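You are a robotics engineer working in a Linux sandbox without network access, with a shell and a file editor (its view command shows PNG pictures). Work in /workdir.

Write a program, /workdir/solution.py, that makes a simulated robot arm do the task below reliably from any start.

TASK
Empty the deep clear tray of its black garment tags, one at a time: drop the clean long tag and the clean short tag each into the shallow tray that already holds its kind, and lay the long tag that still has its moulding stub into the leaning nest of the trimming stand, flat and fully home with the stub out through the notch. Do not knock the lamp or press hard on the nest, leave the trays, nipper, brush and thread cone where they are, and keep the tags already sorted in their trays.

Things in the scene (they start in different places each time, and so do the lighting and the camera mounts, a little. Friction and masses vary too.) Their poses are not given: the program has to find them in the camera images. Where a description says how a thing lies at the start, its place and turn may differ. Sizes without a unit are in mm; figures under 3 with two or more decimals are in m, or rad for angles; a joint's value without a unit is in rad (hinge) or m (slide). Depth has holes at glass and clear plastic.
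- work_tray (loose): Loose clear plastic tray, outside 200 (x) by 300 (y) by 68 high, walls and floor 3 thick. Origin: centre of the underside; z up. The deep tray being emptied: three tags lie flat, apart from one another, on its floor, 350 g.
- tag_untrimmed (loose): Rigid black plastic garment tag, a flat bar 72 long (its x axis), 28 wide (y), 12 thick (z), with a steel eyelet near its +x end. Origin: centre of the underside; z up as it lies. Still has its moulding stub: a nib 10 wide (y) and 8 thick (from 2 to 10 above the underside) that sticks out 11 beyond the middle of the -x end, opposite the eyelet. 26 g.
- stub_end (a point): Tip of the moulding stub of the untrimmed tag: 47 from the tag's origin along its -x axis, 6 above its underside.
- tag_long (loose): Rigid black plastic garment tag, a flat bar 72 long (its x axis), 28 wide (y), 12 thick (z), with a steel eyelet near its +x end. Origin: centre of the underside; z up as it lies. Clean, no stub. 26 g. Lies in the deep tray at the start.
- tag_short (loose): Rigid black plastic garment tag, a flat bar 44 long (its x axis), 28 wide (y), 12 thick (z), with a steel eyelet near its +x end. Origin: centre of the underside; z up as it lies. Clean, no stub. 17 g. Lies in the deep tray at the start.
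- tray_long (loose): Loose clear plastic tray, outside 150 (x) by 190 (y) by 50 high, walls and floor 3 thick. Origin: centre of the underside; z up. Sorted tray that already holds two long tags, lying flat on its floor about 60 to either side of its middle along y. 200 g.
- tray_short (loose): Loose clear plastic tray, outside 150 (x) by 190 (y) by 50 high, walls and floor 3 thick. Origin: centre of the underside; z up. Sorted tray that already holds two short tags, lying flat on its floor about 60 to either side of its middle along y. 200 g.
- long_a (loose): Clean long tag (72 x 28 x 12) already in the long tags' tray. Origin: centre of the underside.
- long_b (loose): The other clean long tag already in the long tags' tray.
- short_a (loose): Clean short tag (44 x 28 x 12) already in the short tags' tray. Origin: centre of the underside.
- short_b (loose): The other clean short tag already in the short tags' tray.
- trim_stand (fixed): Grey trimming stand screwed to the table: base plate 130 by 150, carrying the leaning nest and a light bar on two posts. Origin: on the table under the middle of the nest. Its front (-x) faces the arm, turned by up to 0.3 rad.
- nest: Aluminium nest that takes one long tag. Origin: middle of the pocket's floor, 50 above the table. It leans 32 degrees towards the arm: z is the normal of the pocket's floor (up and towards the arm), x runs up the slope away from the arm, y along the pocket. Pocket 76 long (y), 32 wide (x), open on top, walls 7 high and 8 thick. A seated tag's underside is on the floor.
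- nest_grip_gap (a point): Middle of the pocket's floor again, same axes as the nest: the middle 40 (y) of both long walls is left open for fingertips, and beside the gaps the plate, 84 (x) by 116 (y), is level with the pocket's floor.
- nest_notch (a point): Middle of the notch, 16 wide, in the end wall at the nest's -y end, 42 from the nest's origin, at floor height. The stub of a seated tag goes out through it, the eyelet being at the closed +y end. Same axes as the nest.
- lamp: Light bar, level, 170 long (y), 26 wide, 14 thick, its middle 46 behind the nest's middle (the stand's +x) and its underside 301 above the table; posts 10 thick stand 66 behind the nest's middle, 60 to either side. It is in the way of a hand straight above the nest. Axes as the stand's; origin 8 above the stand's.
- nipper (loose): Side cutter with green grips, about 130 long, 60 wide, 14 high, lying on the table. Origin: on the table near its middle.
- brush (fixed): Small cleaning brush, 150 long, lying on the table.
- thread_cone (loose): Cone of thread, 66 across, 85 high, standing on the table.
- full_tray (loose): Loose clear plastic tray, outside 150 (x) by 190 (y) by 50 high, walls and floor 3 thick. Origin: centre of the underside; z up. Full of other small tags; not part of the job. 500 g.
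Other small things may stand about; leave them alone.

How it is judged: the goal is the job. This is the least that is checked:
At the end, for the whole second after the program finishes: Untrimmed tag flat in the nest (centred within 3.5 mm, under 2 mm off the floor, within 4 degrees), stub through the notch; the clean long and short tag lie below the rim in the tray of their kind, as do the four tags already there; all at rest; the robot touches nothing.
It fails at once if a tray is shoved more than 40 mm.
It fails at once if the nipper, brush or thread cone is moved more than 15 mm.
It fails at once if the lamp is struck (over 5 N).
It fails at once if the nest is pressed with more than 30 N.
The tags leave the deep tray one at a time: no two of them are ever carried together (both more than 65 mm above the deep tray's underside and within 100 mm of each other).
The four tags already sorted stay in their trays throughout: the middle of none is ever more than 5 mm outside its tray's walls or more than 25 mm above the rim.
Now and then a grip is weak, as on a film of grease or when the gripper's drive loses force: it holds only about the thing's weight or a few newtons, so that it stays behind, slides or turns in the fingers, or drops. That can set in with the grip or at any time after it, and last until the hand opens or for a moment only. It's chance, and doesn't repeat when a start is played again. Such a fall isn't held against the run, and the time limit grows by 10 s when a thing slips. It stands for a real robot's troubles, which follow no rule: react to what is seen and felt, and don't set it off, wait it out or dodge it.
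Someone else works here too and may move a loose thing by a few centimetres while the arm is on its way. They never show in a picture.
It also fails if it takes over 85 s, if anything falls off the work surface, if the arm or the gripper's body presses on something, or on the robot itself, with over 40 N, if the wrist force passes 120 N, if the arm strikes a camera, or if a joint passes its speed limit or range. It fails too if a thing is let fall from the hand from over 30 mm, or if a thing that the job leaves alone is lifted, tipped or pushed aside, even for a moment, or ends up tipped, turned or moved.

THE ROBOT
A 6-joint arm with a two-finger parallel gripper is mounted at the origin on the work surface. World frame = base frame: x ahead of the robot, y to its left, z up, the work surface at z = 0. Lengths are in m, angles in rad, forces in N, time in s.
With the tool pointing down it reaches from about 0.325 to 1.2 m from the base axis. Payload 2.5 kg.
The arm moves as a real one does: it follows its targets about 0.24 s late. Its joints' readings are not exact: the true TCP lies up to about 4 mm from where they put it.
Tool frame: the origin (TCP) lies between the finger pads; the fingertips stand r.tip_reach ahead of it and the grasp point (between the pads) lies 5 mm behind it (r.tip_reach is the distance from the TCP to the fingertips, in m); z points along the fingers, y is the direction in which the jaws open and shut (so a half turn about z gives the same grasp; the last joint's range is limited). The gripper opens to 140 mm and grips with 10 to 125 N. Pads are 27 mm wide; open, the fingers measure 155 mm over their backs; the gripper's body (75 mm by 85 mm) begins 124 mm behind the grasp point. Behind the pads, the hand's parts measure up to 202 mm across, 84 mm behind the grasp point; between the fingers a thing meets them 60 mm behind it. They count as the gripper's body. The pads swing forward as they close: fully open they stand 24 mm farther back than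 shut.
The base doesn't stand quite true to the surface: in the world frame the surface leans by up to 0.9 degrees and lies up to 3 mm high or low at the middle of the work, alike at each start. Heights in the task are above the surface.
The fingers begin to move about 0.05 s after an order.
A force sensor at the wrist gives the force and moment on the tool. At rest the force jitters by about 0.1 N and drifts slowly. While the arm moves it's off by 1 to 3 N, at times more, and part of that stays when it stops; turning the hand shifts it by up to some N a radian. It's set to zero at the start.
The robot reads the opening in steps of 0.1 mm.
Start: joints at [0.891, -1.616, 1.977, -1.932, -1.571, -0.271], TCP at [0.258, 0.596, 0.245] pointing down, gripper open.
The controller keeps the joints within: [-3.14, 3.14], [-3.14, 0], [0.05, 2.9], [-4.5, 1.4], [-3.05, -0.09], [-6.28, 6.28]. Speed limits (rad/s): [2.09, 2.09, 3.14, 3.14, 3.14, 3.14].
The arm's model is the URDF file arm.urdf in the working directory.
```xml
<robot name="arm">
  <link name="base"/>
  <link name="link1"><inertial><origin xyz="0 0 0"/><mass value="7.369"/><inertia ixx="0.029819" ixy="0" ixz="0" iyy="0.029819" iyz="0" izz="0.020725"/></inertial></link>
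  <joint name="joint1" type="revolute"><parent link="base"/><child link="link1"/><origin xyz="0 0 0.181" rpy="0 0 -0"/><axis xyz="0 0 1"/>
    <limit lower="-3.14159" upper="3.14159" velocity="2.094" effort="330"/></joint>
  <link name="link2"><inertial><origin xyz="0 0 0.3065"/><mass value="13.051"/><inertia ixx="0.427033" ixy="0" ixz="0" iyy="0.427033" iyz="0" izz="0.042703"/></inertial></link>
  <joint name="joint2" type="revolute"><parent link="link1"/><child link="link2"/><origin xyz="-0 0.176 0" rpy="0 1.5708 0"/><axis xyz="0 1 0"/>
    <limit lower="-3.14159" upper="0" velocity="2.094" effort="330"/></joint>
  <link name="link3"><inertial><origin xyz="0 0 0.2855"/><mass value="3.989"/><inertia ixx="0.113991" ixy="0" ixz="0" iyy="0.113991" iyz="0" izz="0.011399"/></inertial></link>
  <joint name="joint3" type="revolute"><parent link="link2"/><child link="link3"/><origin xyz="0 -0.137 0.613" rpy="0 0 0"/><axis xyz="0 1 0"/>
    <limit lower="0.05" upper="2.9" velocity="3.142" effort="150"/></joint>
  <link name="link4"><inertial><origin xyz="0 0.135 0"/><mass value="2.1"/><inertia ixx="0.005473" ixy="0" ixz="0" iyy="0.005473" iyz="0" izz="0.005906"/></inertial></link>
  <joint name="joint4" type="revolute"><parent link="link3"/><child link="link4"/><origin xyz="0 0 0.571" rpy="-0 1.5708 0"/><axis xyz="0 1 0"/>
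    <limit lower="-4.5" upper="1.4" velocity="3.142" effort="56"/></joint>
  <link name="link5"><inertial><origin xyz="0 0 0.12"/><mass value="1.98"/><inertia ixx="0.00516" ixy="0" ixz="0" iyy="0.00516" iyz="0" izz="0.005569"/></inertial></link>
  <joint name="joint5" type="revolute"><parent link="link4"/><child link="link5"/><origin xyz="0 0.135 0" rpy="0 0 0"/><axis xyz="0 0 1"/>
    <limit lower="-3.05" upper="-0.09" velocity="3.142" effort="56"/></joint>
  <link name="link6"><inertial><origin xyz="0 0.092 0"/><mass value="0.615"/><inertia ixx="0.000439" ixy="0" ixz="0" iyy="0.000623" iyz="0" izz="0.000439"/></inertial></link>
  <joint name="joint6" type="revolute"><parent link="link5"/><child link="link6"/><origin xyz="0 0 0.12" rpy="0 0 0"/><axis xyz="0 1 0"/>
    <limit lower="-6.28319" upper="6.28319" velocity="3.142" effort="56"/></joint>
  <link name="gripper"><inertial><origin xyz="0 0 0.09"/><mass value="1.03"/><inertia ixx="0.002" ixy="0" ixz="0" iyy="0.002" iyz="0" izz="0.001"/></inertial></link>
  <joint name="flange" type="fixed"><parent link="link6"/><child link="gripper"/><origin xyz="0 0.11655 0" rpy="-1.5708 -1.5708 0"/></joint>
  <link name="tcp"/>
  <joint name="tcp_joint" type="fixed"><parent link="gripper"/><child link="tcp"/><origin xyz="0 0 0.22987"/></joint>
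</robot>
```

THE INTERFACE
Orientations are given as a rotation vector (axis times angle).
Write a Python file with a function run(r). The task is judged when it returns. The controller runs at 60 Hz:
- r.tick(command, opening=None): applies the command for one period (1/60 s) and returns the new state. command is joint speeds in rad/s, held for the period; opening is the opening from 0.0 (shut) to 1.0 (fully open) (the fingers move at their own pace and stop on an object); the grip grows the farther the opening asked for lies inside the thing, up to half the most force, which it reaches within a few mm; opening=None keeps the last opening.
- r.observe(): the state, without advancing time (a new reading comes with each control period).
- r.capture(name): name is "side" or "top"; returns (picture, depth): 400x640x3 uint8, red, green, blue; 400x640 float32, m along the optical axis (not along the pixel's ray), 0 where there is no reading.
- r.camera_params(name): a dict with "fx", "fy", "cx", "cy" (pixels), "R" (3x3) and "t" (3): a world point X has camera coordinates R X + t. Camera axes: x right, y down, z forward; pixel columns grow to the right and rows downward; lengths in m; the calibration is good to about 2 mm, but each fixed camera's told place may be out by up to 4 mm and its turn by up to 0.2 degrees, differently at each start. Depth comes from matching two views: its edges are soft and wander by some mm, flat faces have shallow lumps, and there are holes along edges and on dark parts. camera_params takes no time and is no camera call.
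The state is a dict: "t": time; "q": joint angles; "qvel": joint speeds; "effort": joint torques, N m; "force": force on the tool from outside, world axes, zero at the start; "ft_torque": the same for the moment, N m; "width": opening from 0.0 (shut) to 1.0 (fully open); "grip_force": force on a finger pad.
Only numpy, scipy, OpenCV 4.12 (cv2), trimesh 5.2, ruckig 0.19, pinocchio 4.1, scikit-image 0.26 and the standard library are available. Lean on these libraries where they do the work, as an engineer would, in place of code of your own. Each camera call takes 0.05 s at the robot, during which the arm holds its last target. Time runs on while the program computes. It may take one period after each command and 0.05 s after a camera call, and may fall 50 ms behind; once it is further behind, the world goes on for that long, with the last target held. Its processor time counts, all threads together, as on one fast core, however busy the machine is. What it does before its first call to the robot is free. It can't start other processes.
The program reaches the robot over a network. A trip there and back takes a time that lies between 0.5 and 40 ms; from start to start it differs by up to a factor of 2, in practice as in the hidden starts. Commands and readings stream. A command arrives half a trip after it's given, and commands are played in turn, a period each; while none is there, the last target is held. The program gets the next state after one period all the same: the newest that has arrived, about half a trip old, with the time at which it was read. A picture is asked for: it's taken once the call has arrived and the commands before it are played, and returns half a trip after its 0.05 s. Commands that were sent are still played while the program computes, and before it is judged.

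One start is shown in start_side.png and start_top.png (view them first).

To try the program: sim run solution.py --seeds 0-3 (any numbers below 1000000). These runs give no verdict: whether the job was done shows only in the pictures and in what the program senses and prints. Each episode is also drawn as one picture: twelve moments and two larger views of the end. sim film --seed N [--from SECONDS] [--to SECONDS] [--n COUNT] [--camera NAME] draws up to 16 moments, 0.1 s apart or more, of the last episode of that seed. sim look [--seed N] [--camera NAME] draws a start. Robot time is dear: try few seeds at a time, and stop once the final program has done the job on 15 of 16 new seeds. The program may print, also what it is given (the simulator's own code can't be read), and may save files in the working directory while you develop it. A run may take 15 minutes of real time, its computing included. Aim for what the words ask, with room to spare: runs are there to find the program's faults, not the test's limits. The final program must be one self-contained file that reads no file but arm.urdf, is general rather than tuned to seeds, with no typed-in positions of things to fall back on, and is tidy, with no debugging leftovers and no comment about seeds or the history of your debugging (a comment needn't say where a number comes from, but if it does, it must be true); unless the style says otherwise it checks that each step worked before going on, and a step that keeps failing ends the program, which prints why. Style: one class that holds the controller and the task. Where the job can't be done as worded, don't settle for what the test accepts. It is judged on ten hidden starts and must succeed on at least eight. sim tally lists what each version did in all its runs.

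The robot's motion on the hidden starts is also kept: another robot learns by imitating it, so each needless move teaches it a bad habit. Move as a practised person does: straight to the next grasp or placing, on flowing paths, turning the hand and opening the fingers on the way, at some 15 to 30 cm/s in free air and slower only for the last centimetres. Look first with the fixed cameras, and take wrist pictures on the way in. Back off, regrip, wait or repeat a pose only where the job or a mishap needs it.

View /workdir/start_side.png

View /workdir/start_top.png

```bash
cd /workdir; ls -la; sim --help; nproc; python3 -V; python3 -c "import matplotlib"
```

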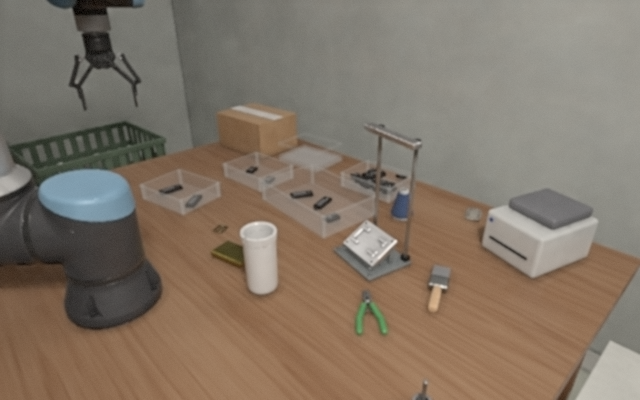

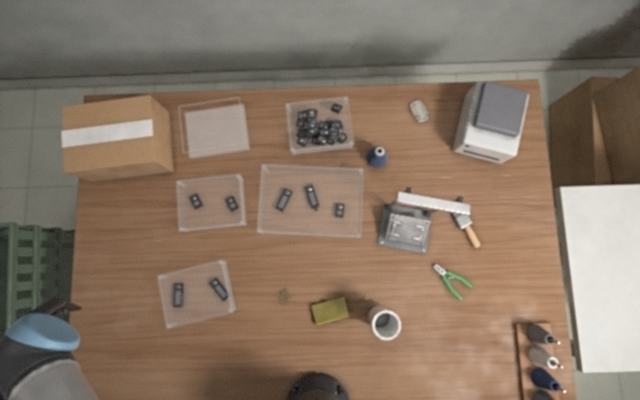

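```text
total 620
drwxr-xr-x  3 agent agent   4096 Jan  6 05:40 .
drwxr-xr-x 23 root  root    4096 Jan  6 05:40 ..
-rw-r--r--  1 agent agent   2862 Jan  1  1970 arm.urdf
drwxr-xr-x  2 agent agent   4096 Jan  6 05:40 pics
-rw-r--r--  1 agent agent 303734 Jan  1  1970 start_side.png
-rw-r--r--  1 agent agent 310266 Jan  1  1970 start_top.png
usage: sim [-h] {run,look,film,tally} ...

positional arguments:
  {run,look,film,tally}

options:
  -h, --help            show this help message and exit
4
Python 3.13.15
Traceback (most recent call last):
  File "<string>", line 1, in <module>
    import matplotlib
ModuleNotFoundError: No module named 'matplotlib'
```

```bash
cd /workdir; for c in run look film tally; do sim $c --help; done; ls pics; cat arm.urdf | head -5; python3 -c "import PIL; print(PIL.__version__)"; pip list 2>/dev/null
```

```text
usage: sim run [-h] [--seeds SEEDS] [--film] program

positional arguments:
  program

options:
  -h, --help     show this help message and exit
  --seeds SEEDS
  --film
usage: sim look [-h] [--seed SEED] [--camera CAMERA]

options:
  -h, --help       show this help message and exit
  --seed SEED
  --camera CAMERA
usage: sim film [-h] [--seed SEED] [--from START] [--to STOP] [--n N]
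                [--camera CAMERA]

options:
  -h, --help       show this help message and exit
  --seed SEED
  --from START
  --to STOP
  --n N
  --camera CAMERA
usage: sim tally [-h] [program]

positional arguments:
  program

options:
  -h, --help  show this help message and exit
<robot name="arm">
  <link name="base"/>
  <link name="link1"><inertial><origin xyz="0 0 0"/><mass value="7.369"/><inertia ixx="0.029819" ixy="0" ixz="0" iyy="0.029819" iyz="0" izz="0.020725"/></inertial></link>
  <joint name="joint1" type="revolute"><parent link="base"/><child link="link1"/><origin xyz="0 0 0.181" rpy="0 0 -0"/><axis xyz="0 0 1"/>
    <limit lower="-3.14159" upper="3.14159" velocity="2.094" effort="330"/></joint>
12.3.0
```

```bash
cd /workdir; mkdir -p data; cat > grab.py <<'E'
import numpy as np, pickle, os, time
def run(r):
    d={'top':[], 'side':[]}
    s=r.observe(); print(s, r.tip_reach, [a for a in dir(r) if not a.startswith('_')])
    for i in range(6):
        for n in d: d[n].append(r.capture(n))
    d['ptop']=r.camera_params('top'); d['pside']=r.camera_params('side')
    print(d['ptop'],d['pside'], r.observe()['t'])
    pickle.dump(d,open('data/g_%d.pkl'%(time.time()*1000),'wb'))
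E
for s in 0 1 2 3 4 5; do sim run grab.py --seeds $s; mv data/g_* data/s$s.pkl; done; ls data pics
```

```text
seed 0: ran (1.94 s)
  peaks (forces smoothed over 0.04 s; joint_speed as a share of its limit): {'wrist_N': 0.03, 'joint_speed': 0.0}
  printed:
    {'t': 0.0, 'q': array([ 0.89099334, -1.61630347,  1.97741257, -1.93189748, -1.57080013,
           -0.27101726]), 'qvel': array([ 9.00892283e-04, -5.00091176e-04, -1.47140131e-03, -9.55666988e-04,
           -1.00840514e-03,  2.57245953e-05]), 'effort': array([-5.12644704e-01, -4.03816161e+01, -4.46151533e+01, -4.25972538e+00,
           -3.62577204e-02,  3.84385691e-03]), 'force': array([0., 0., 0.]), 'ft_torque': array([-3.30051701e-05, -4.64393288e-04,  2.80916329e-04]), 'grip_force': 0.0, 'width': 1.0003499999999999} 0.014 ['IKError', 'camera_params', 'capture', 'observe', 'tick', 'tip_reach']
    {'fx': 385.34611098326667, 'fy': 385.34611098326667, 'cx': 320.97150709708524, 'cy': 199.67602477427604, 'R': array([[-0.00591992, -0.99995491, -0.00742558],
           [-0.98908724,  0.00694843, -0.14716708],
           [ 0.14721204,  0.00647332, -0.98908377]]), 't': array([-0.04012807,  0.59951651,  1.11200251])} {'fx': 424.10467971142214, 'fy': 424.10467971142214, 'cx': 322.8279683425943, 'cy': 202.0639699489729, 'R': array([[ 0.71761623, -0.6964283 , -0.00381764],
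           [-0.3059546 , -0.31032905, -0.9000487 ],
           [ 0.62563466,  0.64705758, -0.4357726 ]]), 't': array([-0.46186002,  0.22223295,  0.90933459])} 0.6417
1 run
seed 1: ran (1.94 s)
  peaks (forces smoothed over 0.04 s; joint_speed as a share of its limit): {'wrist_N': 0.03, 'joint_speed': 0.0}
  printed:
    {'t': 0.0, 'q': array([ 0.89100137, -1.61629612,  1.97740138, -1.93190547, -1.57079786,
           -0.27099603]), 'qvel': array([-0.00029051,  0.00033977, -0.0012173 , -0.00031033,  0.0023069 ,
            0.001529  ]), 'effort': array([-5.10589569e-01, -4.03940435e+01, -4.46104628e+01, -4.25831796e+00,
           -2.57852119e-02,  8.87837458e-03]), 'force': array([0., 0., 0.]), 'ft_torque': array([0.00538258, 0.00358818, 0.00202822]), 'grip_force': 0.0, 'width': 1.0003499999999999} 0.014 ['IKError', 'camera_params', 'capture', 'observe', 'tick', 'tip_reach']
    {'fx': 385.34611098326667, 'fy': 385.34611098326667, 'cx': 320.97150709708524, 'cy': 199.67602477427604, 'R': array([[-0.02006377, -0.99972633, -0.01202947],
           [-0.98760844,  0.02169085, -0.1554319 ],
           [ 0.15565029,  0.00876186, -0.98777336]]), 't': array([-0.01900161,  0.59818689,  1.1317727 ])} {'fx': 424.10467971142214, 'fy': 424.10467971142214, 'cx': 322.8279683425943, 'cy': 202.0639699489729, 'R': array([[ 0.70655615, -0.70667528, -0.03726193],
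           [-0.33961119, -0.292417  , -0.89395556],
           [ 0.62084027,  0.64428437, -0.44660386]]), 't': array([-0.441514  ,  0.24486621,  0.90995973])} 0.6417
1 run
seed 2: ran (1.94 s)
  peaks (forces smoothed over 0.04 s; joint_speed as a share of its limit): {'wrist_N': 0.03, 'joint_speed': 0.0}
  printed:
    {'t': 0.0, 'q': array([ 0.89101217, -1.61629584,  1.97740654, -1.93189823, -1.5708066 ,
           -0.27098959]), 'qvel': array([-0.00050536, -0.00073591,  0.00134952,  0.00038299,  0.00147209,
           -0.00124111]), 'effort': array([-5.12610658e-01, -4.04023973e+01, -4.46155237e+01, -4.25991431e+00,
           -3.53977869e-02, -6.77362066e-03]), 'force': array([0., 0., 0.]), 'ft_torque': array([-8.26287448e-05,  7.81971608e-04,  5.89679669e-04]), 'grip_force': 0.0, 'width': 1.0003499999999999} 0.014 ['IKError', 'camera_params', 'capture', 'observe', 'tick', 'tip_reach']
    {'fx': 385.34611098326667, 'fy': 385.34611098326667, 'cx': 320.97150709708524, 'cy': 199.67602477427604, 'R': array([[ 0.01499642, -0.99972235,  0.01817483],
           [-0.98852382, -0.01755617, -0.15004145],
           [ 0.15031887, -0.01571616, -0.98851264]]), 't': array([-0.05241774,  0.60077799,  1.13578341])} {'fx': 424.10467971142214, 'fy': 424.10467971142214, 'cx': 322.8279683425943, 'cy': 202.0639699489729, 'R': array([[ 0.70298594, -0.7111936 , -0.00379867],
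           [-0.32910088, -0.32055862, -0.88822001],
           [ 0.63047868,  0.62565633, -0.45940265]]), 't': array([-0.46151477,  0.23842712,  0.9148535 ])} 0.6417
1 run
seed 3: ran (1.93 s)
  peaks (forces smoothed over 0.04 s; joint_speed as a share of its limit): {'wrist_N': 0.03, 'joint_speed': 0.0}
  printed:
    {'t': 0.0, 'q': array([ 0.89100439, -1.61629729,  1.97739852, -1.93189914, -1.57078706,
           -0.27100026]), 'qvel': array([-7.89089257e-04,  8.96873223e-04,  4.42469319e-04,  7.25944385e-04,
            8.77999723e-05, -8.36519025e-04]), 'effort': array([-5.20542641e-01, -4.04164326e+01, -4.46176587e+01, -4.24928198e+00,
           -3.09256642e-02, -1.30603824e-03]), 'force': array([0., 0., 0.]), 'ft_torque': array([-0.00423741,  0.00066369,  0.00323028]), 'grip_force': 0.0, 'width': 1.0003499999999999} 0.014 ['IKError', 'camera_params', 'capture', 'observe', 'tick', 'tip_reach']
    {'fx': 385.34611098326667, 'fy': 385.34611098326667, 'cx': 320.97150709708524, 'cy': 199.67602477427604, 'R': array([[ 0.02303096, -0.99957349, -0.01795578],
           [-0.99238025, -0.0206833 , -0.12146455],
           [ 0.12104136,  0.02061641, -0.99243335]]), 't': array([-0.02917771,  0.58059944,  1.15360013])} {'fx': 424.10467971142214, 'fy': 424.10467971142214, 'cx': 322.8279683425943, 'cy': 202.0639699489729, 'R': array([[ 0.70461727, -0.70958385, -0.00229682],
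           [-0.30826722, -0.30319093, -0.90169096],
           [ 0.63912896,  0.63605505, -0.43237501]]), 't': array([-0.44608446,  0.22932906,  0.89950949])} 0.6333
1 run
seed 4: ran (1.94 s)
  peaks (forces smoothed over 0.04 s; joint_speed as a share of its limit): {'wrist_N': 0.03, 'joint_speed': 0.0}
  printed:
    {'t': 0.0, 'q': array([ 0.89100326, -1.61629578,  1.97740427, -1.9318927 , -1.57079619,
           -0.27100081]), 'qvel': array([-0.00014894,  0.00044403, -0.00023612, -0.00100766, -0.00036704,
            0.00043555]), 'effort': array([-5.14263423e-01, -4.04097505e+01, -4.46177012e+01, -4.25615606e+00,
           -4.38732400e-02, -5.13303349e-03]), 'force': array([0., 0., 0.]), 'ft_torque': array([ 0.00075168, -0.0014059 ,  0.00657891]), 'grip_force': 0.0, 'width': 1.0003499999999999} 0.014 ['IKError', 'camera_params', 'capture', 'observe', 'tick', 'tip_reach']
    {'fx': 385.34611098326667, 'fy': 385.34611098326667, 'cx': 320.97150709708524, 'cy': 199.67602477427604, 'R': array([[ 0.01300572, -0.99965004, -0.02303576],
           [-0.98742564, -0.00921   , -0.15781566],
           [ 0.15754827,  0.02479861, -0.98719986]]), 't': array([-0.03213317,  0.60091637,  1.13525627])} {'fx': 424.10467971142214, 'fy': 424.10467971142214, 'cx': 322.8279683425943, 'cy': 202.0639699489729, 'R': array([[ 0.73765361, -0.67506407, -0.01247578],
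           [-0.31535018, -0.32813222, -0.89044007],
           [ 0.59701039,  0.66077057, -0.45492949]]), 't': array([-0.45467119,  0.22613574,  0.93911056])} 0.6417
1 run
seed 5: ran (1.95 s)
  peaks (forces smoothed over 0.04 s; joint_speed as a share of its limit): {'wrist_N': 0.03, 'joint_speed': 0.0}
  printed:
    {'t': 0.0, 'q': array([ 0.89100499, -1.61630429,  1.97740219, -1.93191138, -1.57079467,
           -0.27101089]), 'qvel': array([ 5.07511641e-04,  1.85433404e-03, -5.86021427e-04, -1.77634383e-03,
            9.59141378e-04, -1.36399235e-06]), 'effort': array([-5.13326005e-01, -4.04271200e+01, -4.46271935e+01, -4.25178801e+00,
           -4.64168341e-02,  4.46518840e-03]), 'force': array([0., 0., 0.]), 'ft_torque': array([-0.00633148, -0.00222685, -0.00054016]), 'grip_force': 0.0, 'width': 1.0003499999999999} 0.014 ['IKError', 'camera_params', 'capture', 'observe', 'tick', 'tip_reach']
    {'fx': 385.34611098326667, 'fy': 385.34611098326667, 'cx': 320.97150709708524, 'cy': 199.67602477427604, 'R': array([[-0.01462638, -0.99986549,  0.00742072],
           [-0.98969365,  0.01341946, -0.14257064],
           [ 0.14245188, -0.00942953, -0.98975681]]), 't': array([-0.03203888,  0.59047236,  1.12920631])} {'fx': 424.10467971142214, 'fy': 424.10467971142214, 'cx': 322.8279683425943, 'cy': 202.0639699489729, 'R': array([[ 0.7010136 , -0.71213215, -0.0380492 ],
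           [-0.33142552, -0.2780801 , -0.90157007],
           [ 0.6314563 ,  0.64462335, -0.4309567 ]]), 't': array([-0.43746768,  0.26064524,  0.91647133])} 0.65
1 run
data:
s0.pkl
s1.pkl
s2.pkl
s3.pkl
s4.pkl
s5.pkl

pics:
```

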